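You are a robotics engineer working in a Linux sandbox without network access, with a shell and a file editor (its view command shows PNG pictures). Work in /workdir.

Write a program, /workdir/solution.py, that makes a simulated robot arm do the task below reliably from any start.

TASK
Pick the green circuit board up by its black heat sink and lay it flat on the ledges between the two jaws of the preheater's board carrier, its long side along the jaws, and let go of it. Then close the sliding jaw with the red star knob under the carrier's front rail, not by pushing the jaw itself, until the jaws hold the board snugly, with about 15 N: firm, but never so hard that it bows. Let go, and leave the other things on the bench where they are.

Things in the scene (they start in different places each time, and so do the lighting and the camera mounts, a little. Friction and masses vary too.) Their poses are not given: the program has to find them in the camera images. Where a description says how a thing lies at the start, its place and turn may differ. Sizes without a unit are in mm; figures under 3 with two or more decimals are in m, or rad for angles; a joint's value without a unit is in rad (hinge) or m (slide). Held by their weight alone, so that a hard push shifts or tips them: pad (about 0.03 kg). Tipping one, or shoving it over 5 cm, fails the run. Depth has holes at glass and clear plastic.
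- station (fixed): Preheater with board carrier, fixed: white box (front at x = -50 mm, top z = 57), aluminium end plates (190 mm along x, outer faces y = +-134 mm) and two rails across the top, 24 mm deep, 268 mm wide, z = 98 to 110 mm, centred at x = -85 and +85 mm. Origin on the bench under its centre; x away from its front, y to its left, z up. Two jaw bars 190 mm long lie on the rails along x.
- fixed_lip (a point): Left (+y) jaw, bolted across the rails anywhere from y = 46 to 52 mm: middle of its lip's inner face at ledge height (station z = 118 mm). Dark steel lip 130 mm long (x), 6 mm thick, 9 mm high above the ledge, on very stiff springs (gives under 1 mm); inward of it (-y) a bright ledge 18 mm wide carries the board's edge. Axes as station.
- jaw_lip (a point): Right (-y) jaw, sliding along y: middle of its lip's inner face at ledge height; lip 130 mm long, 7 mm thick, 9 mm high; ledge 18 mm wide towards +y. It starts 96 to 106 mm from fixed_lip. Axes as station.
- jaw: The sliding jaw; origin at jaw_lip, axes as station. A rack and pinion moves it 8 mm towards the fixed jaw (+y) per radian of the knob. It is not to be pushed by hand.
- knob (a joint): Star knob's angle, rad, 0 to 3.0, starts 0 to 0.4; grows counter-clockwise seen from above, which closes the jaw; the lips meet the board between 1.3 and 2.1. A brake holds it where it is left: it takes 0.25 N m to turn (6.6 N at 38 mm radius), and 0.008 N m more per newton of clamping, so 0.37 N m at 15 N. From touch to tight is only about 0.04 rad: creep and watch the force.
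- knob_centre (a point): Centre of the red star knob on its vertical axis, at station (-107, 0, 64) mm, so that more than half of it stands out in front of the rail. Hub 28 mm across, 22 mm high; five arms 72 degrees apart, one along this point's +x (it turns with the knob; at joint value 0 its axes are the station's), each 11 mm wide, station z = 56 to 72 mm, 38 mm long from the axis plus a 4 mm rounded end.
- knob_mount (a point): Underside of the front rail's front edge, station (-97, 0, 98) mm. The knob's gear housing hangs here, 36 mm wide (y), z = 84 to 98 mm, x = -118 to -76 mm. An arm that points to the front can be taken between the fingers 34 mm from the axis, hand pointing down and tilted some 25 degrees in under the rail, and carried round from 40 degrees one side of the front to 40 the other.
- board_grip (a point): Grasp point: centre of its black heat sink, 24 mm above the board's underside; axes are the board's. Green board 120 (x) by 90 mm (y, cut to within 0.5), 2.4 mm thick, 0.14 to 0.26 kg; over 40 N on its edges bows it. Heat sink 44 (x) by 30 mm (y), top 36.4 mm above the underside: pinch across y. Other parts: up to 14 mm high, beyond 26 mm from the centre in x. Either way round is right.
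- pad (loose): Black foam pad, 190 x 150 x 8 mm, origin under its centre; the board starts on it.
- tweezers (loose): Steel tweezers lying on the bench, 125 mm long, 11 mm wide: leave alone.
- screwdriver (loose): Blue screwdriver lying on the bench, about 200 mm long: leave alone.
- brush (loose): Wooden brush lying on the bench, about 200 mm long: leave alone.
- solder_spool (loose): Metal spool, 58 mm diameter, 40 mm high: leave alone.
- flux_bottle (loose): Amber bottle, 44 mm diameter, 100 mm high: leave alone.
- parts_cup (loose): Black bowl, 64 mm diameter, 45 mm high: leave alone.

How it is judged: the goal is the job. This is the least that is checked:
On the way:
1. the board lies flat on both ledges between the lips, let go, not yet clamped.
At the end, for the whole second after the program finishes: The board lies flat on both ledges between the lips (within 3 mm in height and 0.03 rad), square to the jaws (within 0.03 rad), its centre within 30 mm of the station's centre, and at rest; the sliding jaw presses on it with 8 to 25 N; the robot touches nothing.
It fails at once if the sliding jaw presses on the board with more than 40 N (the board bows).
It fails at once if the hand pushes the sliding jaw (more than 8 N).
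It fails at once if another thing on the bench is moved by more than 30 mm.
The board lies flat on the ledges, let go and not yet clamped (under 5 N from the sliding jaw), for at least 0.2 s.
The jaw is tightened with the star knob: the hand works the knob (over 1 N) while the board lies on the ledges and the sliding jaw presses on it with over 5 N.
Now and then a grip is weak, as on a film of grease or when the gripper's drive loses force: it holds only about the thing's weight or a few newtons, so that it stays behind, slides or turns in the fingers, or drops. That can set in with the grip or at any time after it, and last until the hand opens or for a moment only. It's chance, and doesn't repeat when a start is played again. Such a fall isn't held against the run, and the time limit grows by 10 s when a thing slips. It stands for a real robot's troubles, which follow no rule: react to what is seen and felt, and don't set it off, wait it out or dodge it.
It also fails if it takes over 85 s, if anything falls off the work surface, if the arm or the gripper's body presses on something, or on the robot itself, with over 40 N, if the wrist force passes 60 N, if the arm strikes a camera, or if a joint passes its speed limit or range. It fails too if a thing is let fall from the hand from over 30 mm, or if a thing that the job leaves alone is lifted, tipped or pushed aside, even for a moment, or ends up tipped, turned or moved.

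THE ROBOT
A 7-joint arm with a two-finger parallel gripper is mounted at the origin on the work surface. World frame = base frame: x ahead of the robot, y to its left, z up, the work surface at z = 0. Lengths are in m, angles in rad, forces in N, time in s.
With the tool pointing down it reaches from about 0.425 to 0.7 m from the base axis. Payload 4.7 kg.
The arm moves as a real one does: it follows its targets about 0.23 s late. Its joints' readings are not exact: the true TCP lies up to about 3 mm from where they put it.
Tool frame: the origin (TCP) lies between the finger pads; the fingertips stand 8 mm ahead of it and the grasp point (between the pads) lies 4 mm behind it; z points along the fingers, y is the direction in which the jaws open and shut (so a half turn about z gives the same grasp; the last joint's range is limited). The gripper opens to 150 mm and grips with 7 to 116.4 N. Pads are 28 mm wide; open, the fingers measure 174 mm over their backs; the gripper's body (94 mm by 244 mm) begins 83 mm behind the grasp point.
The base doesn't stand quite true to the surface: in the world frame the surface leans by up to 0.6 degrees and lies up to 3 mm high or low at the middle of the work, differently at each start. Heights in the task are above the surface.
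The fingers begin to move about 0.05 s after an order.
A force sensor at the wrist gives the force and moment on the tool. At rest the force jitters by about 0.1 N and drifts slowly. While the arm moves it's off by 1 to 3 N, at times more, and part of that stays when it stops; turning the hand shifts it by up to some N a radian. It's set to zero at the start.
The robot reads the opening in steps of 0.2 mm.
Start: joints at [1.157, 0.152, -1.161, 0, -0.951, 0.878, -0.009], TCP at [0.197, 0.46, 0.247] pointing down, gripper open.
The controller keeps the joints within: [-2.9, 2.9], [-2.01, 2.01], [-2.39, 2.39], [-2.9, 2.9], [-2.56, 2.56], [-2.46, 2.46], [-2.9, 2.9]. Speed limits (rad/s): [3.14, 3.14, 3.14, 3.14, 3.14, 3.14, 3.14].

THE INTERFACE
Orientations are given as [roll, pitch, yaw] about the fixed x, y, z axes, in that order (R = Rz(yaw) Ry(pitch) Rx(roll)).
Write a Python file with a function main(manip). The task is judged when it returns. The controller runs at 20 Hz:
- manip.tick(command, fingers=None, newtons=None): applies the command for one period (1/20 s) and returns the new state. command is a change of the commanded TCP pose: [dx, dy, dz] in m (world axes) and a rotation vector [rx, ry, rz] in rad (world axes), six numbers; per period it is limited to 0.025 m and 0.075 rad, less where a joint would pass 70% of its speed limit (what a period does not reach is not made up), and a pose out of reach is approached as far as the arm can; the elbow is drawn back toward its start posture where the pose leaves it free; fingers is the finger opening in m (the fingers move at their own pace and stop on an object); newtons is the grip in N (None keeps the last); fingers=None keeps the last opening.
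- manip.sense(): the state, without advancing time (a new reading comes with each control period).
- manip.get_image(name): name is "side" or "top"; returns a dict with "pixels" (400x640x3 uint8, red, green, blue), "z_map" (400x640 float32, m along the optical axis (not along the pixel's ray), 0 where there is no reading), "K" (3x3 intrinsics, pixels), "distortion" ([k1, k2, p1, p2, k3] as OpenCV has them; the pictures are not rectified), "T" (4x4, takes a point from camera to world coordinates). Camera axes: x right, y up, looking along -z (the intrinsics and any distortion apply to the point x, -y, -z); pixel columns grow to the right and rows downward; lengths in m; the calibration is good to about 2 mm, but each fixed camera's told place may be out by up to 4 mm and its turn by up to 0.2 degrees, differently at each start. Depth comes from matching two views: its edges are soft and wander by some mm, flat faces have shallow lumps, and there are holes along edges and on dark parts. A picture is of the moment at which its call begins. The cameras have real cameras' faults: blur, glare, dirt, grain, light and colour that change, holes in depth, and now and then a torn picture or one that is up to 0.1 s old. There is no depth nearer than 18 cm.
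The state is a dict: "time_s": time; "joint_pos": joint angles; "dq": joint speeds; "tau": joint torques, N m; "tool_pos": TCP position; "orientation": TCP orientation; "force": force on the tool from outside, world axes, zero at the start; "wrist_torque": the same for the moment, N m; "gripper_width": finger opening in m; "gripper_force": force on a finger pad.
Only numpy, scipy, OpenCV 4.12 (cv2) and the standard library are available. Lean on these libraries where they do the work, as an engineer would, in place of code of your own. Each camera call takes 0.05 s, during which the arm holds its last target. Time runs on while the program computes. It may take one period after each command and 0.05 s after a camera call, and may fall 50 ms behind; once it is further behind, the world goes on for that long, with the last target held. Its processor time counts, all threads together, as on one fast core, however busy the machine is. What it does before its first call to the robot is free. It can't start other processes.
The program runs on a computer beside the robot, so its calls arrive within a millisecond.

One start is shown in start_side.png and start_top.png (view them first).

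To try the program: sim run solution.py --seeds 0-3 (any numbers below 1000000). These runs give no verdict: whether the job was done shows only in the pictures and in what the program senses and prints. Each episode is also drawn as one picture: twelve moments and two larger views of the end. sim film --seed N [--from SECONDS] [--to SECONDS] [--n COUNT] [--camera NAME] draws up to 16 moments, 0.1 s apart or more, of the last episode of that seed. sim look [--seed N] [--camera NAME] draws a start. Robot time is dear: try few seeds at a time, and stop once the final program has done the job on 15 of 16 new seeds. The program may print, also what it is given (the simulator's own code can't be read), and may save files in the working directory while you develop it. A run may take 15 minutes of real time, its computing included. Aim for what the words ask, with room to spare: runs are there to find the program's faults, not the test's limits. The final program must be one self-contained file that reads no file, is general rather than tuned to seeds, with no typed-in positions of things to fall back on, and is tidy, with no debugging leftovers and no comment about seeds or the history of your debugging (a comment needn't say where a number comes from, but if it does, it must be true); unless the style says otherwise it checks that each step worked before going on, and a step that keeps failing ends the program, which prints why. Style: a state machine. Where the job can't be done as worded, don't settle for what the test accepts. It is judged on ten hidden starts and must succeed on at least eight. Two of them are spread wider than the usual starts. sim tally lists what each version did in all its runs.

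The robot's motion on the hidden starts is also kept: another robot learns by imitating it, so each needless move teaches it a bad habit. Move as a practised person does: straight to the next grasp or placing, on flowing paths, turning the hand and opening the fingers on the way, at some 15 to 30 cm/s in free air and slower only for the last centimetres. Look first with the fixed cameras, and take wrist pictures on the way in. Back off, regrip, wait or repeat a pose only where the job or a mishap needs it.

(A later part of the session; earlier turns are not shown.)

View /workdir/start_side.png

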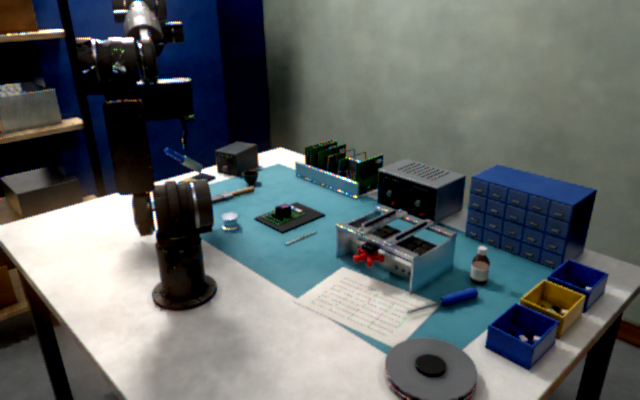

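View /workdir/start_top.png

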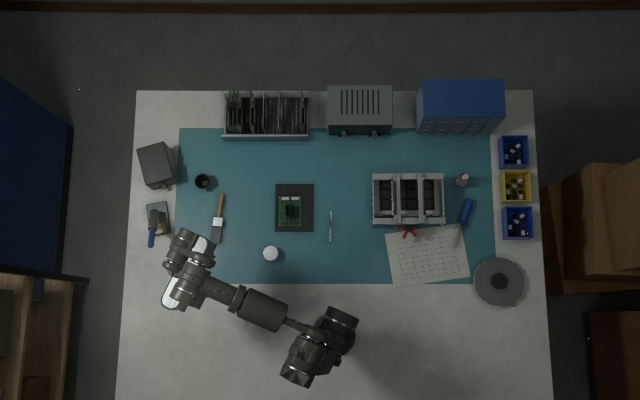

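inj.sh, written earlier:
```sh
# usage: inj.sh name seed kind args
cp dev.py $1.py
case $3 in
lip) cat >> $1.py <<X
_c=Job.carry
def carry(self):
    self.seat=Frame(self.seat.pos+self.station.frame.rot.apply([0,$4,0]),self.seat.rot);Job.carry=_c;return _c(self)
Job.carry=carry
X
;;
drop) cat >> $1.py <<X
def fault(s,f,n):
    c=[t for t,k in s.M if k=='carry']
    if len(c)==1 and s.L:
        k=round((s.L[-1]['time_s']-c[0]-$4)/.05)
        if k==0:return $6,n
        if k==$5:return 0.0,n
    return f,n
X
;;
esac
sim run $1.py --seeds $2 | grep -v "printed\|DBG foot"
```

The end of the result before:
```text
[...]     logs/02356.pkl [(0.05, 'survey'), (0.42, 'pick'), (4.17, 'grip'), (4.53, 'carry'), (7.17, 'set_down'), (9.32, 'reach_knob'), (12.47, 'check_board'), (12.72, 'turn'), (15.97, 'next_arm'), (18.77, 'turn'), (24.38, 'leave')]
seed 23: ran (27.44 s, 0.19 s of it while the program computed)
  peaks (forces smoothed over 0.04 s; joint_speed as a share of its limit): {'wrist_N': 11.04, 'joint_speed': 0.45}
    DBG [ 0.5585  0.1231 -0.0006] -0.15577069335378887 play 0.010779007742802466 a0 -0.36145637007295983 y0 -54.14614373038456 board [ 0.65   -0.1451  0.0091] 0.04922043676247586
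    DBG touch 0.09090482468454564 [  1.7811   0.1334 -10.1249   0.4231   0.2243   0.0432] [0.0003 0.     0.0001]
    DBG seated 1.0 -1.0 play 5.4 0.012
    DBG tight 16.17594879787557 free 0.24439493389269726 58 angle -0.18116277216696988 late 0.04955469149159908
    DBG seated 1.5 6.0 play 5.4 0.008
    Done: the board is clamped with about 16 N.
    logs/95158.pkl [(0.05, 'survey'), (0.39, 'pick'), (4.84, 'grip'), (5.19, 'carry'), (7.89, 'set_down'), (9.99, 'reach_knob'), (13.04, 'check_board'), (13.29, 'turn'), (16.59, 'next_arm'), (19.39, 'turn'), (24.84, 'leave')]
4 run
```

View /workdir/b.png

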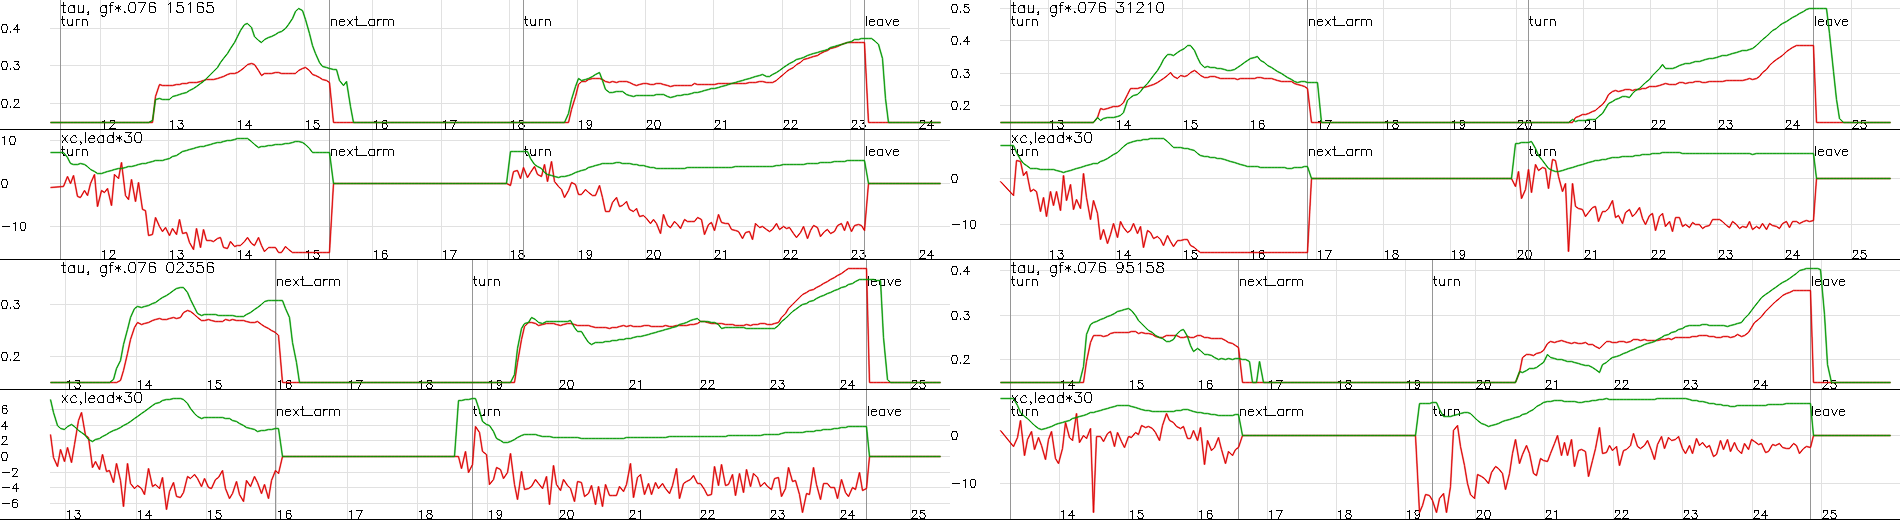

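```bash
cd /workdir; sed -i 's/^esac/arm) cat >> $1.py <<X\n_r=Job.reach_knob\ndef reach_knob(self):\n    self.arm_angle+=$4;return _r(self)\nJob.reach_knob=reach_knob\nX\n;;\nesac/' inj.sh; sh inj.sh fa 17 arm 0.36 >o1 & sh inj.sh fb 19 drop 1.2 1 0.0325 > o2 & sh inj.sh fc 22 drop 2.2 6 0.04 > o3 & sh inj.sh fd 18 drop 2.55 6 0.04 > o4; wait; cat o1 o2 o3 o4
```

```bash
cd /workdir; cat solution.py
```

```text
seed 17: ran (21.17 s, 0.22 s of it while the program computed)
  peaks (forces smoothed over 0.04 s; joint_speed as a share of its limit): {'wrist_N': 47.22, 'joint_speed': 0.32}
    DBG board 1.5899869203567505 0.0006249886907962238
    DBG [0.6037 0.2404 0.0022] -0.054094794184605346 play 0.010544135085111678 a0 -0.42453636978159964 y0 -54.045589132711704 board [ 0.4897 -0.2404  0.0058] 0.02277519742101867
    DBG grip 0.029756 44.94007408618927
    DBG touch -0.6163280950889638 [  0.3487   0.7433 -10.8143   0.2039  -0.0571  -0.0009] [ 0.     -0.     -0.0006]
    13.0 s: a finger met the knob
    14.5 s: a finger met the knob
    15.2 s: a finger met the knob
    16.4 s: a finger met the knob
    17.1 s: a finger met the knob
    18.3 s: a finger met the knob
    19.9 s: a finger met the knob
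    Stopped: 'take_arm' was tried too often; last trouble: a finger met the knob
    logs/41234.pkl [(0.05, 'survey'), (0.42, 'pick'), (5.12, 'grip'), (5.47, 'carry'), (8.17, 'set_down'), (10.37, 'reach_knob'), (13.02, 'take_arm'), (14.52, 'take_arm'), (15.22, 'take_arm'), (16.42, 'take_arm'), (17.12, 'take_arm'), (18.32, 'take_arm')]
seed 17 drawn, picture: /workdir/pics/film_54_17.png
1 run
seed 19: ran (33.69 s, 0.29 s of it while the program computed)
  peaks (forces smoothed over 0.04 s; joint_speed as a share of its limit): {'wrist_N': 12.25, 'joint_speed': 0.45}
    DBG board 1.7217652797698975 0.0012058522527999358
    DBG [ 0.6076 -0.2097 -0.0007] -0.17366304110858488 play 0.015348388587361483 a0 -0.48067698379386564 y0 -54.54922474439186 board [0.4621 0.2475 0.0087] -0.0437301256950093
    DBG grip 0.029756 44.99881982803345
    5.4 s: the board slipped out of the fingers
    DBG seated -5.9 -2.5 play 7.7 0.045
    DBG board 2.1564998626708984 0.0007639556832797492
    DBG refound [0.5214 0.0918 0.0003] [0.   0.   0.02]
    DBG grip 0.029756 44.893648624420166
    DBG wait 0.9 DBG wait 1.0 DBG wait 1.1 DBG wait 1.3 DBG wait 1.5 DBG wait 1.7 DBG wait 1.9 DBG wait 2.2 DBG wait 2.4 DBG wait 2.7 DBG wait 3.1 DBG wait 3.4 DBG wait 3.8 DBG wait 3.6 DBG wait 2.6 DBG wait 1.8 DBG touch -0.1930970729772663 [  0.43    -0.6943 -11.2176  -0.322    0.3622  -0.0073] [-0.0001  0.0001 -0.0002]
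    DBG seated -5.4 3.5 play 7.7 0.002
    DBG tight 15.969515545668465 free 0.2665354611665611 60 angle 0.2523787203843736 late 0.031144192193970938
    DBG seated -4.3 7.4 play 7.7 0.003
    Done: the board is clamped with about 16 N.
    logs/77488.pkl [(0.05, 'survey'), (0.38, 'pick'), (3.62, 'grip'), (3.98, 'carry'), (5.38, 'find_again'), (7.79, 'pick'), (10.14, 'grip'), (10.49, 'carry'), (12.64, 'set_down'), (15.59, 'reach_knob'), (18.34, 'check_board'), (18.59, 'turn'), (22.14, 'next_arm'), (24.99, 'turn'), (31.14, 'leave')]
seed 19 drawn, picture: /workdir/pics/film_52_19.png
1 run
seed 22: ran (12.58 s, 0.93 s of it while the program computed)
  peaks (forces smoothed over 0.04 s; joint_speed as a share of its limit): {'wrist_N': 4.63, 'joint_speed': 0.36}
    DBG board 1.4485701322555542 0.0013644548335738109
    DBG [ 0.5889 -0.1593 -0.0001] 0.058551260971836355 play 0.013850018895356739 a0 -0.5791039200967149 y0 -54.021529652682 board [0.5008 0.2225 0.0081] 0.3272177218499477
    DBG grip 0.029756 45.00180244445801
    6.1 s: the board slipped out of the fingers
    DBG seated -0.5 -12.0 play 6.9 0.018
    DBG board 0.8365004062652588 0.003064073187198364
    8.6 s: the board is not seen lying face up
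    DBG seated -0.6 -11.8 play 6.9 0.02
    DBG board 1.0325981378555298 0.0013995674242837136
    9.1 s: the board is not seen lying face up
    DBG seated -1.5 -10.5 play 6.9 0.06
    DBG board 0.8407244682312012 0.003166821800582642
    9.6 s: the board is not seen lying face up
    DBG seated -0.4 -10.4 play 6.9 0.009
    DBG board 1.0337955951690674 0.0013666477842894289
    10.0 s: the board is not seen lying face up
    DBG seated -0.8 -11.6 play 6.9 0.036
    DBG board 1.0274481773376465 0.0012646154852836956
    10.5 s: the board is not seen lying face up
    DBG seated -0.5 -10.3 play 6.9 0.004
    DBG board 1.020353078842163 0.0013408232332659292
    10.9 s: the board is not seen lying face up
    Stopped: 'find_again' was tried too often; last trouble: the board is not seen lying face up
    logs/77935.pkl [(0.05, 'survey'), (0.39, 'pick'), (3.44, 'grip'), (3.79, 'carry'), (6.14, 'find_again'), (8.87, 'find_again'), (9.35, 'find_again'), (9.79, 'find_again'), (10.26, 'find_again'), (10.75, 'find_again')]
seed 22 drawn, picture: /workdir/pics/film_53_22.png
1 run
seed 18: ran (27.43 s, 0.58 s of it while the program computed)
  peaks (forces smoothed over 0.04 s; joint_speed as a share of its limit): {'wrist_N': 5.49, 'joint_speed': 0.36}
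    DBG board 1.6066420078277588 0.00046805661661325655
    DBG [ 0.5228 -0.3149 -0.0008] -0.17025014034576239 play 0.007898273651001098 a0 -0.32154254299562435 y0 -53.242481306081366 board [0.6332 0.2876 0.0092] 0.14711426784022968
    DBG grip 0.029756 44.88734185695648
    6.8 s: the board slipped out of the fingers
    DBG seated -1.5 -8.3 play 3.9 0.031
    DBG board 1.1130986213684082 0.0009638422775332292
    DBG refound [ 0.5276 -0.251   0.122 ] [ 0.      0.     -0.0725]
    DBG grip 0.005363 0.0
    12.2 s: the fingers did not close on the heat sink
    DBG seated -3.4 -6.3 play 3.9 0.002
    DBG board 1.1456736326217651 0.0005611293419178927
    DBG refound [ 0.5283 -0.2508  0.122 ] [ 0.      0.     -0.0721]
    DBG grip 0.005363 0.0
    17.7 s: the fingers did not close on the heat sink
    DBG seated -0.8 -7.4 play 3.9 0.001
    DBG board 1.1218512058258057 0.0008546002933676961
    DBG refound [ 0.5278 -0.2507  0.122 ] [ 0.      0.     -0.0713]
    DBG grip 0.005363 0.0
    23.3 s: the fingers did not close on the heat sink
    DBG seated -1.6 -7.8 play 3.9 0.021
    DBG board 1.1480140686035156 0.0005936663322250816
    DBG refound [ 0.5276 -0.2506  0.122 ] [ 0.      0.     -0.0672]
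    Stopped: 'pick' was tried too often; last trouble: the fingers did not close on the heat sink
    logs/91295.pkl [(0.05, 'survey'), (0.38, 'pick'), (3.77, 'grip'), (4.12, 'carry'), (6.83, 'find_again'), (9.46, 'pick'), (11.86, 'grip'), (12.21, 'find_again'), (14.98, 'pick'), (17.38, 'grip'), (17.73, 'find_again'), (20.55, 'pick'), (22.95, 'grip'), (23.3, 'find_again')]
seed 18 drawn, picture: /workdir/pics/film_55_18.png
1 run
```

```text
"""Lay the circuit board in the preheater's carrier and clamp it with the star knob.

The top camera finds the board, the carrier and the knob; the robot's own foot in the same
picture corrects the camera's told place. The board is lowered until it is felt to touch. The
knob is then carried round, one arm at a time, until its torque has risen by what 15 N of
clamping takes. Lengths are in m, angles in rad, forces in N.
"""
from collections import Counter
from dataclasses import dataclass

import cv2
import numpy as np
from scipy.interpolate import BSpline
from scipy.optimize import least_squares
from scipy.spatial.transform import Rotation

cv2.setNumThreads(1)

# The board
BOARD_LENGTH, BOARD_WIDTH, BOARD_THICKNESS = 0.120, 0.090, 0.0024
SINK_WIDTH, SINK_TOP = 0.030, 0.0364
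PAD_HEIGHT = 0.008

# The station, in its own frame
RAIL_TOP, RAIL_INNER, RAIL_OUTER, HALF_WIDTH = 0.110, 0.073, 0.097, 0.134
LEDGE_TOP, LEDGE_WIDTH, LIP_HEIGHT = 0.118, 0.018, 0.009
LEDGE_BLOOM = 0.0008  # a bright ledge looks this much wider than it is
KNOB_CENTRE = np.array([-0.107, 0.0, 0.064])
ARM_PITCH, ARM_LENGTH, ARM_HALF_WIDTH = 2 * np.pi / 5, 0.038, 0.0055
JAW_TRAVEL = 0.008  # m per rad of the knob, and so also N m per N of clamping
BRAKE_TORQUE = 0.25

# The robot
START_TCP, START_YAW = np.array([0.1969, 0.4596, 0.2465]), -1.9756  # the controller's first target
FOOT_RADIUS, FOOT_HEIGHT = 0.081, 0.010
SENSOR_TO_TCP = 0.235
BODY_TO_TCP = 0.087
PERIOD, LAG = 0.05, 0.23
UP = np.array([0.0, 0.0, 1.0])
DOWN = Rotation.from_euler("xyz", [np.pi, 0, np.pi])

# Handling the board
GRIP_HEIGHT = 0.022  # of the TCP above the board's underside
SINK_OPENING = 0.060
GRIP, LIGHT_GRIP = 45.0, 8.0
HOVER = 0.032  # above the seat, where feeling for it begins
TOUCH, BUMP = 2.5, 9.0
TOUCH_SPEED = 0.014
EARLY = 0.005  # a touch this far above the seat is not the board lying flat on the ledges

# Working the knob; angles are counter-clockwise from the station's front
CLAMP = 15.0
KNOB_TILT = 0.3
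KNOB_SKEW = 0.18  # the hand is turned this far ahead, so that the pad bears on the arm's tip alone
ARM_OPENING, PUSH_OPENING = 0.032, 0.020
KNOB_CLEAR = 0.038  # drawn back this far, the fingers pass over the arms
STROKE_END = 0.52
WIND_RATE, CREEP_RATE, TIGHTEN_RATE = 0.5, 0.13, 0.07
CREEP_LEAD = 0.27  # creeping begins this far before the lips are expected to meet the board


class Failure(Exception):
    """A step went wrong in a way that trying again will not mend."""


@dataclass
class Frame:
    """A position and an orientation in the world."""
    pos: np.ndarray
    rot: Rotation

    @classmethod
    def level(cls, x, y, z, yaw):
        return cls(np.array([x, y, z]), Rotation.from_euler("z", yaw))

    def point(self, local):
        return self.pos + self.rot.apply(local)

    def local(self, point):
        return self.rot.inv().apply(point - self.pos)

    def moved(self, local, turn=0.0):
        return Frame(self.point(local), self.rot * Rotation.from_euler("z", turn))


def wrap(angle, period):
    return (angle + period / 2) % period - period / 2


# ---------------------------------------------------------------- seeing

class View:
    """A few pictures from the top camera, merged so that grain and torn pictures drop out."""

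    def __init__(self, shots, shift):
        r, g, b = cv2.split(np.median([s["pixels"] for s in shots], axis=0).astype(np.float32))
        # Most of the picture is grey floor and bench, which gives the white balance.
        r, b = (c / np.median((c[::4, ::4] + 1) / (g[::4, ::4] + 1)) for c in (r, b))
        self.red, self.brightness = r, g
        self.redness = np.maximum(r - (g + b) / 2, 0)
        self.greenness = (g - np.maximum(r, b)) / (g + 40)
        depths = np.array([s["z_map"] for s in shots])
        self.depth = depths.sum(0) / np.maximum((depths > 0).sum(0), 1)
        self.K, self.distortion = shots[0]["K"], np.array(shots[0]["distortion"], float)
        self.axes = shots[0]["T"][:3, :3] * [1, -1, -1]  # OpenCV's camera axes
        self.origin = shots[0]["T"][:3, 3] + shift

    def flatten(self, image, frame, xs, ys):
        """The image as it falls on the frame's xy plane: rows at xs, columns at ys."""
        steps = frame.rot.apply([[0, ys[1] - ys[0], 0], [xs[1] - xs[0], 0, 0]])
        corner = frame.point([xs[0], ys[0], 0]) - self.origin
        to_camera = self.axes.T @ np.column_stack([*steps, corner])
        maps = cv2.initUndistortRectifyMap(self.K, self.distortion, np.linalg.inv(to_camera),
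                                           np.eye(3), (len(ys), len(xs)), cv2.CV_32FC1)
        return cv2.remap(image, *maps, cv2.INTER_CUBIC)

    def points(self, frame, xs, ys):
        """The surface points seen on the rays through a grid; NaN where there is no depth."""
        grid = np.stack(np.meshgrid(xs, ys, [0.0], indexing="ij"), -1).reshape(-1, 3)
        rays = frame.point(grid) - self.origin
        depth = np.where(self.depth > 0, self.depth, np.nan).astype(np.float32)
        scale = self.flatten(depth, frame, xs, ys).reshape(-1) / (rays @ self.axes[:, 2])
        return (self.origin + rays * scale[:, None]).reshape(len(xs), len(ys), 3)

    def edge(self, image, frame, point, direction, length, reach, either_way=False):
        """How far along `direction` from `point` the image falls (or changes) most steeply."""
        step = 0.0005
        across = np.arange(-reach - 0.004, reach + 0.004 + step / 2, step)
        along = np.linspace(-length / 2, length / 2, 9)
        profile = self.flatten(image, frame.moved(point, direction), across, along).mean(1)
        fall = -np.gradient(cv2.GaussianBlur(profile, (1, 0), 2.0).ravel())
        if either_way:
            fall = np.abs(fall)
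        peak = 8 + np.argmax(fall[8:-8])
        near = slice(peak - 6, peak + 7)
        weight = np.maximum(fall[near] - fall[peak] / 2, 1e-9)
        return np.average(across[near], weights=weight)


def span(half, step):
    return np.arange(-half, half + step / 2, step)


def fit_edges(view, image, frame, edges, reaches, sliders=0, either_way=False):
    """Shift and turn a frame until its edges lie on those in the image.

    An edge is (point, outward direction, length, slider). Edges that share a slider number
    may move together along y. Returns the frame, the sliders' moves and each edge's misfit.
    """
    slides = np.zeros(sliders)
    for reach in reaches:
        rows, offsets = [], []
        for (x, y, z), direction, length, slider in edges:
            nx, ny = np.cos(direction), np.sin(direction)
            slid = np.array([slider == i for i in range(sliders)], float)
            y += slid @ slides
            rows.append([nx, ny, x * ny - y * nx, *(ny * slid)])
            offsets.append(view.edge(image, frame, [x, y, z], direction, length, reach, either_way))
        rows, offsets = 1000 * np.array(rows), 1000 * np.array(offsets)
        fit = least_squares(lambda v: rows @ v - offsets, np.zeros(3 + sliders), lambda v: rows,
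                            loss="soft_l1", f_scale=0.5, x_scale="jac")
        frame = frame.moved([*fit.x[:2], 0], fit.x[2])
        slides += fit.x[3:]
    return frame, slides, np.abs(fit.fun) / 1000


def search(layers, xs, ys, radius, yaws, within=np.inf):
    """The score, place and yaw at which flattened images match their templates best, together."""
    x, y = np.meshgrid(*[span(radius, xs[1] - xs[0])] * 2, indexing="ij")
    allowed = (np.hypot(xs[:, None], ys) < within).astype(np.uint8)
    best = (-np.inf,)
    for yaw in yaws:
        c, s = np.cos(yaw), np.sin(yaw)
        scores = 0
        for image, template in layers:
            kernel = template(c * x + s * y, c * y - s * x).astype(np.float32)
            scores = scores + cv2.filter2D(image, -1, kernel / kernel[kernel > 0].sum(),
                                           borderType=cv2.BORDER_CONSTANT)
        _, score, _, (column, row) = cv2.minMaxLoc(scores, allowed)
        best = max(best, (score, xs[row], ys[column], yaw))
    return best


def camera_shift(view, base_angle):
    """The correction to the camera's place that puts the robot's foot at the origin."""
    bearings = base_angle + np.radians(np.r_[np.arange(-32, 1, 4), np.arange(148, 209, 5)])
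    normals = np.column_stack([np.cos(bearings), np.sin(bearings)])
    dark, centre = -view.red, np.zeros(2)
    for reach in (0.014, 0.006, 0.004):
        frame = Frame.level(*centre, FOOT_HEIGHT, 0)
        offsets = np.array([view.edge(dark, frame, [*(FOOT_RADIUS * n), 0], b, 0.006, reach)
                            for n, b in zip(normals, bearings)])
        fit = least_squares(lambda v: normals @ v - 1000 * offsets, np.zeros(2),
                            loss="soft_l1", f_scale=0.5)
        centre += fit.x / 1000
    if np.median(np.abs(fit.fun)) > 1.5 or np.linalg.norm(centre) > 0.018:
        return np.zeros(3)
    return np.r_[-centre, 0]


def fit_bench(view):
    """The bench's height as a function of place: its lean is measured, its level is taken as 0."""
    points = view.points(Frame.level(0.5, 0, 0, 0), span(0.26, 0.013), span(0.56, 0.014))
    points = points[abs(points[..., 2]) < 0.025]
    middle = np.array([0.55, 0.0])
    rows = np.column_stack([points[:, :2] - middle, np.ones(len(points))])
    plane = least_squares(lambda v: rows @ v - points[:, 2], np.zeros(3), lambda v: rows,
                          loss="soft_l1", f_scale=0.004).x
    lean = np.clip(plane[:2], -0.0105, 0.0105)
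    return lambda place: lean @ (place[:2] - middle)


@dataclass
class Station:
    frame: Frame
    fixed_lip: float  # y of the lips' inner faces
    jaw_lip: float
    arm_angle: float  # of the knob's arm to take first, counter-clockwise from the front

    @property
    def play(self):
        return self.fixed_lip - self.jaw_lip - BOARD_WIDTH

    @property
    def seat(self):
        """Where the board's underside belongs."""
        return self.frame.moved([0, (self.fixed_lip + self.jaw_lip) / 2, LEDGE_TOP])

    @property
    def knob(self):
        """The knob's centre, with x towards the station's front."""
        return self.frame.moved(KNOB_CENTRE, np.pi)


def carrier_template(x, y):
    inside = (abs(x) < RAIL_OUTER) & (abs(y) < HALF_WIDTH)
    bars = inside & ((abs(x) > RAIL_INNER) | (abs(abs(y) - 0.048) < 0.014))
    around = (abs(x) < RAIL_OUTER + 0.02) & (abs(y) < HALF_WIDTH + 0.02)
    return np.where(bars, 1.0, -0.6 * around)


def find_station(view, bench):
    xs, ys = np.arange(0.25, 0.9, 0.005), span(0.65, 0.005)
    heights = view.points(Frame.level(0, 0, RAIL_TOP, 0), xs, ys)[..., 2]
    at_rails = (abs(heights - RAIL_TOP) < 0.022).astype(np.float32)
    score, x, y, yaw = search([(at_rails, carrier_template)], xs, ys, 0.195, span(1.2, 0.06))
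    if score < 0.2:
        return None

    # The rails' far edges are used: from the camera no side face shows beside them.
    lip = 0.05
    ledge_edge = lip - LEDGE_WIDTH - LEDGE_BLOOM
    edges = [((RAIL_OUTER, y, RAIL_TOP), 0, 0.02, None)
             for y in (-0.115, -0.09, -0.012, 0.012, 0.09, 0.115)]
    edges += [((-RAIL_INNER, y, RAIL_TOP), 0, 0.02, None)
              for y in (-0.105, -0.085, -0.012, 0.012, 0.085, 0.105)]
    for slider, side in enumerate((1, -1)):
        edges += [((x, side * HALF_WIDTH, RAIL_TOP), side * np.pi / 2, 0.008, None)
                  for x in (-0.089, -0.081, 0.081, 0.089)]
        edges += [((x, side * ledge_edge, LEDGE_TOP), -side * np.pi / 2, 0.016, slider)
                  for x in span(0.04, 0.016) + 0.012]
    guess = Frame.level(x, y, bench([x, y]), yaw)
    frame, slides, misfit = fit_edges(view, view.red, guess, edges, (0.012, 0.008, 0.004),
                                      sliders=2)
    arm_angle = find_knob_arm(view, frame)
    station = Station(frame, lip + slides[0], -lip + slides[1], arm_angle)
    gap = station.fixed_lip - station.jaw_lip
    if arm_angle is None or np.median(misfit) > 0.0015 or not 0.092 < gap < 0.112:
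        return None
    return station


def find_knob_arm(view, station):
    """The angle from the station's front to the knob's arm on the side where a stroke begins."""
    redness, knob = view.redness, station.moved(KNOB_CENTRE, np.pi)
    angles = np.arange(-1.05, 0.9, 0.01)
    along, across = np.linspace(0.026, 0.038, 5), span(ARM_HALF_WIDTH, ARM_HALF_WIDTH / 2)
    grid = span(0.05, 0.001)
    flat = view.flatten(redness, knob, grid, grid)
    a, r, t = np.meshgrid(angles, along, across, indexing="ij")
    rows, columns = [((v - grid[0]) / 0.001).reshape(len(angles), -1).astype(np.float32)
                     for v in (r * np.cos(a) - t * np.sin(a), r * np.sin(a) + t * np.cos(a))]
    profile = cv2.remap(flat, columns, rows, cv2.INTER_LINEAR).mean(1)
    first = np.where(angles < 0.1, np.maximum(profile - profile[angles < 0.1].max() / 2, 0), 0)
    if profile.max() < 5:
        return None
    return np.average(angles, weights=first)


def beyond_rim(x, y):
    """How far a point in the board's frame lies outside its outline."""
    return np.maximum(abs(x) - BOARD_LENGTH / 2, abs(y) - BOARD_WIDTH / 2)


def outline_template(x, y):
    out = beyond_rim(x, y)
    return np.exp(-(out / 0.002) ** 2) - 0.7 * np.exp(-((out - 0.007) / 0.002) ** 2)


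def area_template(x, y):
    out = beyond_rim(x, y)
    return np.select([out < -0.015, out < 0, out < 0.015], [0.0, 1.0, -1.0], 0.0)


def patch_template(x, y):
    return np.select([np.hypot(x, y) < 0.055, np.hypot(x, y) < 0.095], [1.0, -0.3], 0.0)


def green_patches(view):
    """Where the lines of sight to the greenest board-sized patches meet the bench."""
    xs, ys = np.arange(0.2, 0.79, 0.005), span(0.6, 0.005)
    green = view.flatten(view.greenness, Frame.level(0, 0, 0, 0), xs, ys)
    green = np.clip(green - max(np.median(green), 0), 0, 0.06)
    least = 0.003
    for _ in range(3):
        score, x, y, _ = search([(green, patch_template)], xs, ys, 0.095, [0])
        if score < least:
            return
        yield np.array([x, y, 0])
        least = max(least, score / 2)
        green[np.hypot(xs[:, None] - x, ys - y) < 0.08] = 0


def board_edges():
    z = BOARD_THICKNESS
    sides = [((x, side * BOARD_WIDTH / 2, z), side * np.pi / 2, 0.014, None)
             for side in (1, -1) for x in span(0.042, 0.014)]
    ends = [((side * BOARD_LENGTH / 2, y, z), (1 - side) * np.pi / 2, 0.014, None)
            for side in (1, -1) for y in span(0.028, 0.014)]
    return sides + ends


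def fit_board(view, guess, on_carrier):
    """The frame of the board's underside, near the guess and in its plane."""
    grid, top = span(0.11, 0.002), guess.moved(BOARD_THICKNESS * UP)
    green, bright = (view.flatten(i, top, grid, grid) for i in (view.greenness, view.brightness))
    green = np.clip(green / max(np.percentile(green, 90), 0.01), 0, 1)
    layers = [(green, area_template), (np.tanh(8 * np.hypot(*np.gradient(green))), outline_template)]
    # Brightness has sharper edges than colour, but on the carrier its bars would outdo the board.
< truncated lines 340-561 >
...---------- the board

    def survey(self):
        view = self.look()
        correction = camera_shift(view, self.robot.state["joint_pos"][0])
        self.camera_shift = self.camera_shift + correction
        view.origin = view.origin + correction
        self.bench = fit_bench(view)
        self.station = find_station(view, self.bench)
        if self.station is None:
            return self.retry("the station is not recognised", self.survey)
        self.board = find_board(view, self.bench)
        if self.board is None:
            return self.retry("the board is not recognised", self.survey)
        self.arm_angle = self.station.arm_angle
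        self.meet_angle = self.arm_angle + self.station.play / JAW_TRAVEL
        return self.pick

    def pick(self):
        robot, station = self.robot, self.station
        turn = (self.board.rot * station.frame.rot.inv()).as_rotvec()[2]
        grasp = Frame(self.board.point(GRIP_HEIGHT * UP),
                      station.frame.rot * Rotation.from_rotvec(wrap(turn, np.pi) * UP) * DOWN)
        if self.beside_station(grasp.pos):
            # Grip high enough for the gripper's body to clear the rails.
            grasp.pos[2] = max(grasp.pos[2], station.frame.pos[2] + RAIL_TOP + 0.009 - BODY_TO_TCP)
        above = np.r_[grasp.pos[:2], max(0.19, grasp.pos[2] + 0.07)]
        swing = (robot.target.pos + above) / 2
        radius = (np.hypot(*robot.target.pos[:2]) + np.hypot(*above[:2])) / 2
        swing[:2] *= radius / np.hypot(*swing[:2])
        path = route(robot.target, [swing, above, grasp.pos + 0.045 * UP], grasp, (0, 0.65))
        if not robot.arrive(timed(path), SINK_OPENING):
            return self.retry("the hand met something on its way to the heat sink", self.find_again)

        self.grasp = grasp
        return self.grip

    def grip(self):
        robot, seat = self.robot, self.station.seat
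        robot.hold(0.35, 0.0)
        if not self.holding():
            return self.retry("the fingers did not close on the heat sink", self.find_again)
        self.grip_weakened = False
        grip_height = robot.pose.pos[2] - self.board.pos[2]
        self.seat = Frame(seat.point(grip_height * UP), seat.rot * DOWN)
        return self.carry

    def regrip(self):
        """Break off the lift and take a fresh hold."""
        self.robot.halt()
        self.let_go()
        self.robot.follow([self.grasp] * 8, until=lambda: self.robot.is_at(self.grasp))
        return self.grip

    def beside_station(self, place):
        x, y, _ = self.station.frame.local(place)
        return abs(x) < RAIL_OUTER + 0.13 and abs(y) < HALF_WIDTH + 0.13

    def holding(self):
        return abs(self.robot.opening - SINK_WIDTH) < 0.005

    def carry(self):
        robot, seat = self.robot, self.seat
        start, top = robot.target.pos, seat.pos[2] + 0.065
        corners = [np.r_[start[:2], top], np.r_[seat.pos[:2], top]]
        if self.beside_station(start):
            corners.insert(0, np.r_[start[:2], top - 0.03])
        path = route(robot.target, corners, Frame(seat.pos + HOVER * UP, seat.rot), (0.25, 0.75))
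        for frame in timed(path, end_speed=0.05):
            robot.step(frame)
            if not self.holding():
                return self.retry("the board slipped out of the fingers", self.find_again)
            if robot.state["gripper_force"] < 0.65 * GRIP:
                if frame.pos[2] < start[2] + 0.015 and self.visits["regrip"] < 2:
                    return self.retry("the grip went weak before the board was up", self.regrip)
                self.grip_weakened = True
        return self.set_down

    def height_over_seat(self):
        return self.robot.pose.pos[2] - self.seat.pos[2]

    def lower(self, force=TOUCH, free=None):
        """Lower the board until it presses with the force, or is well past the seat.

        Returns the wrench from before the touch, which is measured on the way unless given.
        """
        robot, seat = self.robot, self.seat
        speed, patience = (0.05, 1.5) if free is None else (TOUCH_SPEED, 0.0)
        aside = seat.local(robot.pose.pos)[1]
        while self.holding() and self.height_over_seat() > -0.008:
            height = robot.target.pos[2] - seat.pos[2]
            speed = np.clip(2.0 * (height - 0.004), TOUCH_SPEED, speed)
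            # Play in the joints can let the hand drift; it must be on line as it passes the lips.
            last, aside = aside, seat.local(robot.pose.pos)[1]
            off_line = max(abs(aside), abs(aside + (aside - last) * LAG / PERIOD)) > 0.0013
            if off_line and patience > 0 and 0 < height - LIP_HEIGHT < 0.005:
                patience -= PERIOD
                robot.step()
            else:
                robot.step(Frame(seat.pos + (height - speed * PERIOD) * UP, seat.rot))
            before = robot.earlier_wrench() if free is None else free
            if (before - robot.wrench())[2] > force + 30 * (speed - TOUCH_SPEED):
                robot.step(Frame(seat.pos + self.height_over_seat() * UP, seat.rot))
                robot.hold(0.15)
                if (before - robot.wrench(2))[2] > force / 2:
                    return before
                speed = TOUCH_SPEED
        return robot.earlier_wrench()

    def try_beside(self, distance):
        """Lift the board off what it touches and lower it a little way across the jaws."""
        robot = self.robot
        self.seat = Frame(self.seat.pos + self.station.frame.rot.apply([0, distance, 0]),
                          self.seat.rot)
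        lifted = robot.target.pos + 0.016 * UP
        goal = Frame(np.r_[self.seat.pos[:2], lifted[2]], self.seat.rot)
        robot.follow(timed(route(robot.target, [lifted], goal), 0.06) + [goal] * 6)
        return self.lower()

    def set_down(self):
        robot = self.robot
        free = self.lower()
        height = self.height_over_seat()
        if self.holding() and not self.grip_weakened and EARLY < height < LIP_HEIGHT + EARLY:
            # This may be a lip's top: try further from the side that touches.
            _, fy, _, mx, _, _ = robot.wrench(2) - free
            away = np.sign(mx + SENSOR_TO_TCP * fy) * (self.station.play / 2 + 0.001)
            free = self.try_beside(away)
            if self.holding() and self.height_over_seat() > height - LIP_HEIGHT / 2:
                free = self.try_beside(-away)
        self.felt_seated = self.holding() and self.height_over_seat() < EARLY
        if self.holding() and not self.felt_seated:
            # The board has slid or turned in the fingers; a light grip lets it settle level.
            robot.grip = LIGHT_GRIP
            self.lower(4 * TOUCH, free)
        if not self.holding() and self.height_over_seat() > LIP_HEIGHT:
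            return self.retry("the board slipped out of the fingers", self.find_again)
        self.let_go()
        return self.reach_knob

    def let_go(self):
        self.robot.grip = GRIP
        self.robot.hold(0.2, SINK_OPENING)

    def find_again(self):
        """Draw the hand back out of the camera's way and look where the board is."""
        robot = self.robot
        self.let_go()
        here = robot.target.pos
        bearing = np.arctan2(here[1], here[0])
        aside = Frame(np.array([0.36 * np.cos(bearing), 0.36 * np.sin(bearing), 0.24]),
                      Rotation.from_euler("yz", [-0.4, bearing]) * DOWN)
        if np.linalg.norm(here - aside.pos) > 0.01:
            corners = [np.r_[here[:2], max(z, here[2] + 0.01)] for z in (0.19, 0.24)]
            robot.follow(timed(route(robot.target, corners, aside, (0.3, 1))))
            robot.hold(0.2)
        view = self.look()
        self.felt_seated = False
        if board_is_seated(view, self.station, slack=-0.001):
            return self.reach_knob
        self.board = find_board(view, self.bench, fallen=True)
        if self.board is None:
            return self.retry("the board is not seen lying face up", self.find_again)
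        return self.pick

    # ------------------------------------------------------------ the knob

    def reach_knob(self):
        robot, knob = self.robot, self.station.knob
        goal = hand_at_knob(knob, self.arm_angle)
        top = self.station.seat.pos[2] + 0.075
        above = hand_at_knob(knob, self.arm_angle, top - knob.pos[2]).pos
        corners = [above, hand_at_knob(knob, self.arm_angle, 0.04).pos]
        if robot.target.pos[2] < top:
            corners = [np.r_[robot.target.pos[:2], z] for z in (top - 0.015, top)] + corners
        frames = timed(route(robot.target, corners, goal, (0.15, 0.75)), 0.25)
        clear = next(i for i, frame in enumerate(frames) if frame.pos[2] > top - 0.015) + 5
        robot.follow(frames[:clear])
        if not robot.arrive(frames[clear:], ARM_OPENING):
            return self.retry("a finger met the knob", self.take_arm)
        return self.check_board

    def take_arm(self):
        """Come down on the arm once more, with the fingers wider."""
        robot, knob = self.robot, self.station.knob
        above = hand_at_knob(knob, self.arm_angle, KNOB_CLEAR)
        robot.halt()
        robot.follow(timed(route(robot.target, [], above), 0.1), ARM_OPENING)
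        frames = timed(route(above, [], hand_at_knob(knob, self.arm_angle)), 0.06)
        if not robot.arrive(frames, ARM_OPENING + 0.012):
            return self.retry("a finger met the knob", self.take_arm)
        return self.check_board if self.hand_angle is None else self.turn

    def check_board(self):
        self.robot.hold(0.1)
        if self.sees_board_seated(0.005 if self.felt_seated else 0.001):
            return self.turn
        return self.retry("the board does not lie between the lips", self.find_again)

    def feel_knob(self, free):
        """The torque on the knob from the pushing finger, and the angle of the arm it pushes."""
        robot, knob = self.robot, self.station.knob
        hand, pad = robot.pose, robot.opening / 2
        # The wrist's moments give the sideways force with far less drift than its forces do.
        _, _, fz, mx, my, _ = robot.wrench(2) - free
        force = hand.rot.apply([my / SENSOR_TO_TCP, (pad * fz - mx) / SENSOR_TO_TCP, fz])
        lever = (hand.point([0, pad, 0]) - knob.pos) * [1, 1, 0]
        lever *= ARM_LENGTH / np.linalg.norm(lever)
        x, y, _ = knob.local(hand.point([0, pad - ARM_HALF_WIDTH, 0]))
        return np.cross(force, lever)[2], np.arctan2(y, x)

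    def free_torque(self):
        """What the knob takes with nothing clamped; the latest readings may hold some clamping."""
        settled = self.free_torques[:-10]
        felt = np.median(settled) if len(settled) > 5 else BRAKE_TORQUE
        return np.clip(felt, 0.8 * BRAKE_TORQUE, 1.25 * BRAKE_TORQUE)

    def turn(self):
        """Carry the arm round: briskly while the jaw is free, creeping when it is nearly shut."""
        robot, knob = self.robot, self.station.knob
        free = robot.wrench(3)
        self.hand_angle, rate, ahead = self.arm_angle, 0.0, 0.0
        brisk_from, brisk_to = -np.inf, min(self.meet_angle - CREEP_LEAD, STROKE_END)
        while True:
            ahead = min(ahead + 0.0008, PUSH_OPENING / 2 - ARM_HALF_WIDTH)
            self.hand_angle += rate * PERIOD
            robot.step(hand_at_knob(knob, self.hand_angle, 0, ahead), PUSH_OPENING)
            torque, angle = self.feel_knob(free)
            pushing = torque > 0.7 * BRAKE_TORQUE
            if pushing:
                self.arm_angle = angle
            clamp = (torque - self.free_torque()) / JAW_TRAVEL
            creeping = rate < 1.5 * CREEP_RATE
            if pushing and creeping and abs(clamp) < 5:
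                self.free_torques.append(torque)

            if creeping and clamp > CLAMP - 1.5:
                robot.hold(0.25)
                self.clamp = (self.feel_knob(free)[0] - self.free_torque()) / JAW_TRAVEL
                if self.clamp > CLAMP - 3 and self.arm_angle > self.meet_angle - 0.4:
                    return self.leave
                if self.clamp > CLAMP - 3:
                    return self.retry("the knob is stiff with the jaw still open", self.take_arm)
            elif not creeping and clamp > 12:
                # Stiff sooner than expected: take back the arm's lag and feel the way from here.
                self.hand_angle -= rate * LAG
                rate, brisk_from = 0.0, self.arm_angle + 0.1

            if self.arm_angle > self.meet_angle + 0.5:
                raise Failure("the jaw has passed the board's edge without clamping it")
            if self.hand_angle > self.arm_angle + 0.65:
                return self.retry("the finger lost the knob's arm", self.take_arm)
            coming = self.arm_angle + rate * LAG * pushing
            clamping = creeping and clamp > 2.5
            if coming > STROKE_END + 0.12 * clamping:
                robot.hold(LAG)
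                self.arm_angle = self.feel_knob(free)[1]
                return self.next_arm

            room = max(brisk_to - coming, 0) if self.arm_angle > brisk_from else 0
            limit = min(np.sqrt(CREEP_RATE ** 2 + 1.6 * room), WIND_RATE)
            if clamping:
                limit = TIGHTEN_RATE
            elif not pushing:
                limit = 1.4 * CREEP_RATE
            rate = min(rate + 0.9 * PERIOD, limit)

    def off_the_arm(self, waypoints):
        """Let go of the arm; returns the frames left of a way through (angle, back) waypoints.

        The loaded hand would spring forward, so the fingers open only as it draws back.
        """
        points = [(self.hand_angle, 0, PUSH_OPENING / 2 - ARM_HALF_WIDTH), (self.arm_angle, 0, 0)]
        curve = spline(points + [(*waypoint, 0) for waypoint in waypoints])
        frames = timed(lambda us: hand_at_knob(self.station.knob, *curve(us).T), 0.15)
        openings = np.interp(range(14), [3, 11], [PUSH_OPENING, ARM_OPENING])
        for frame, opening in zip(frames, openings):
            self.robot.step(frame, opening)
        return frames[len(openings):]

    def next_arm(self):
        old, new = self.arm_angle, self.arm_angle - ARM_PITCH
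        frames = self.off_the_arm([(old, KNOB_CLEAR), (old - 0.3, KNOB_CLEAR),
                                   (new + 0.3, KNOB_CLEAR), (new, KNOB_CLEAR), (new, 0)])
        self.arm_angle, self.meet_angle = new, self.meet_angle - ARM_PITCH
        if not self.robot.arrive(frames):
            return self.retry("a finger met the knob", self.take_arm)
        self.robot.hold(0.1)
        return self.turn

    def leave(self):
        self.robot.follow(self.off_the_arm([(self.arm_angle, 0.02), (self.arm_angle, 0.07)]))
        if not self.sees_board_seated(0.007):
            raise Failure("the board is no longer seen between the lips")
        print(f"Done: the board is clamped with about {self.clamp:.0f} N.")
        return None


def main(manip):
    try:
        Job(manip).run()
    except Failure as failure:
        print(f"Stopped: {failure}")
```

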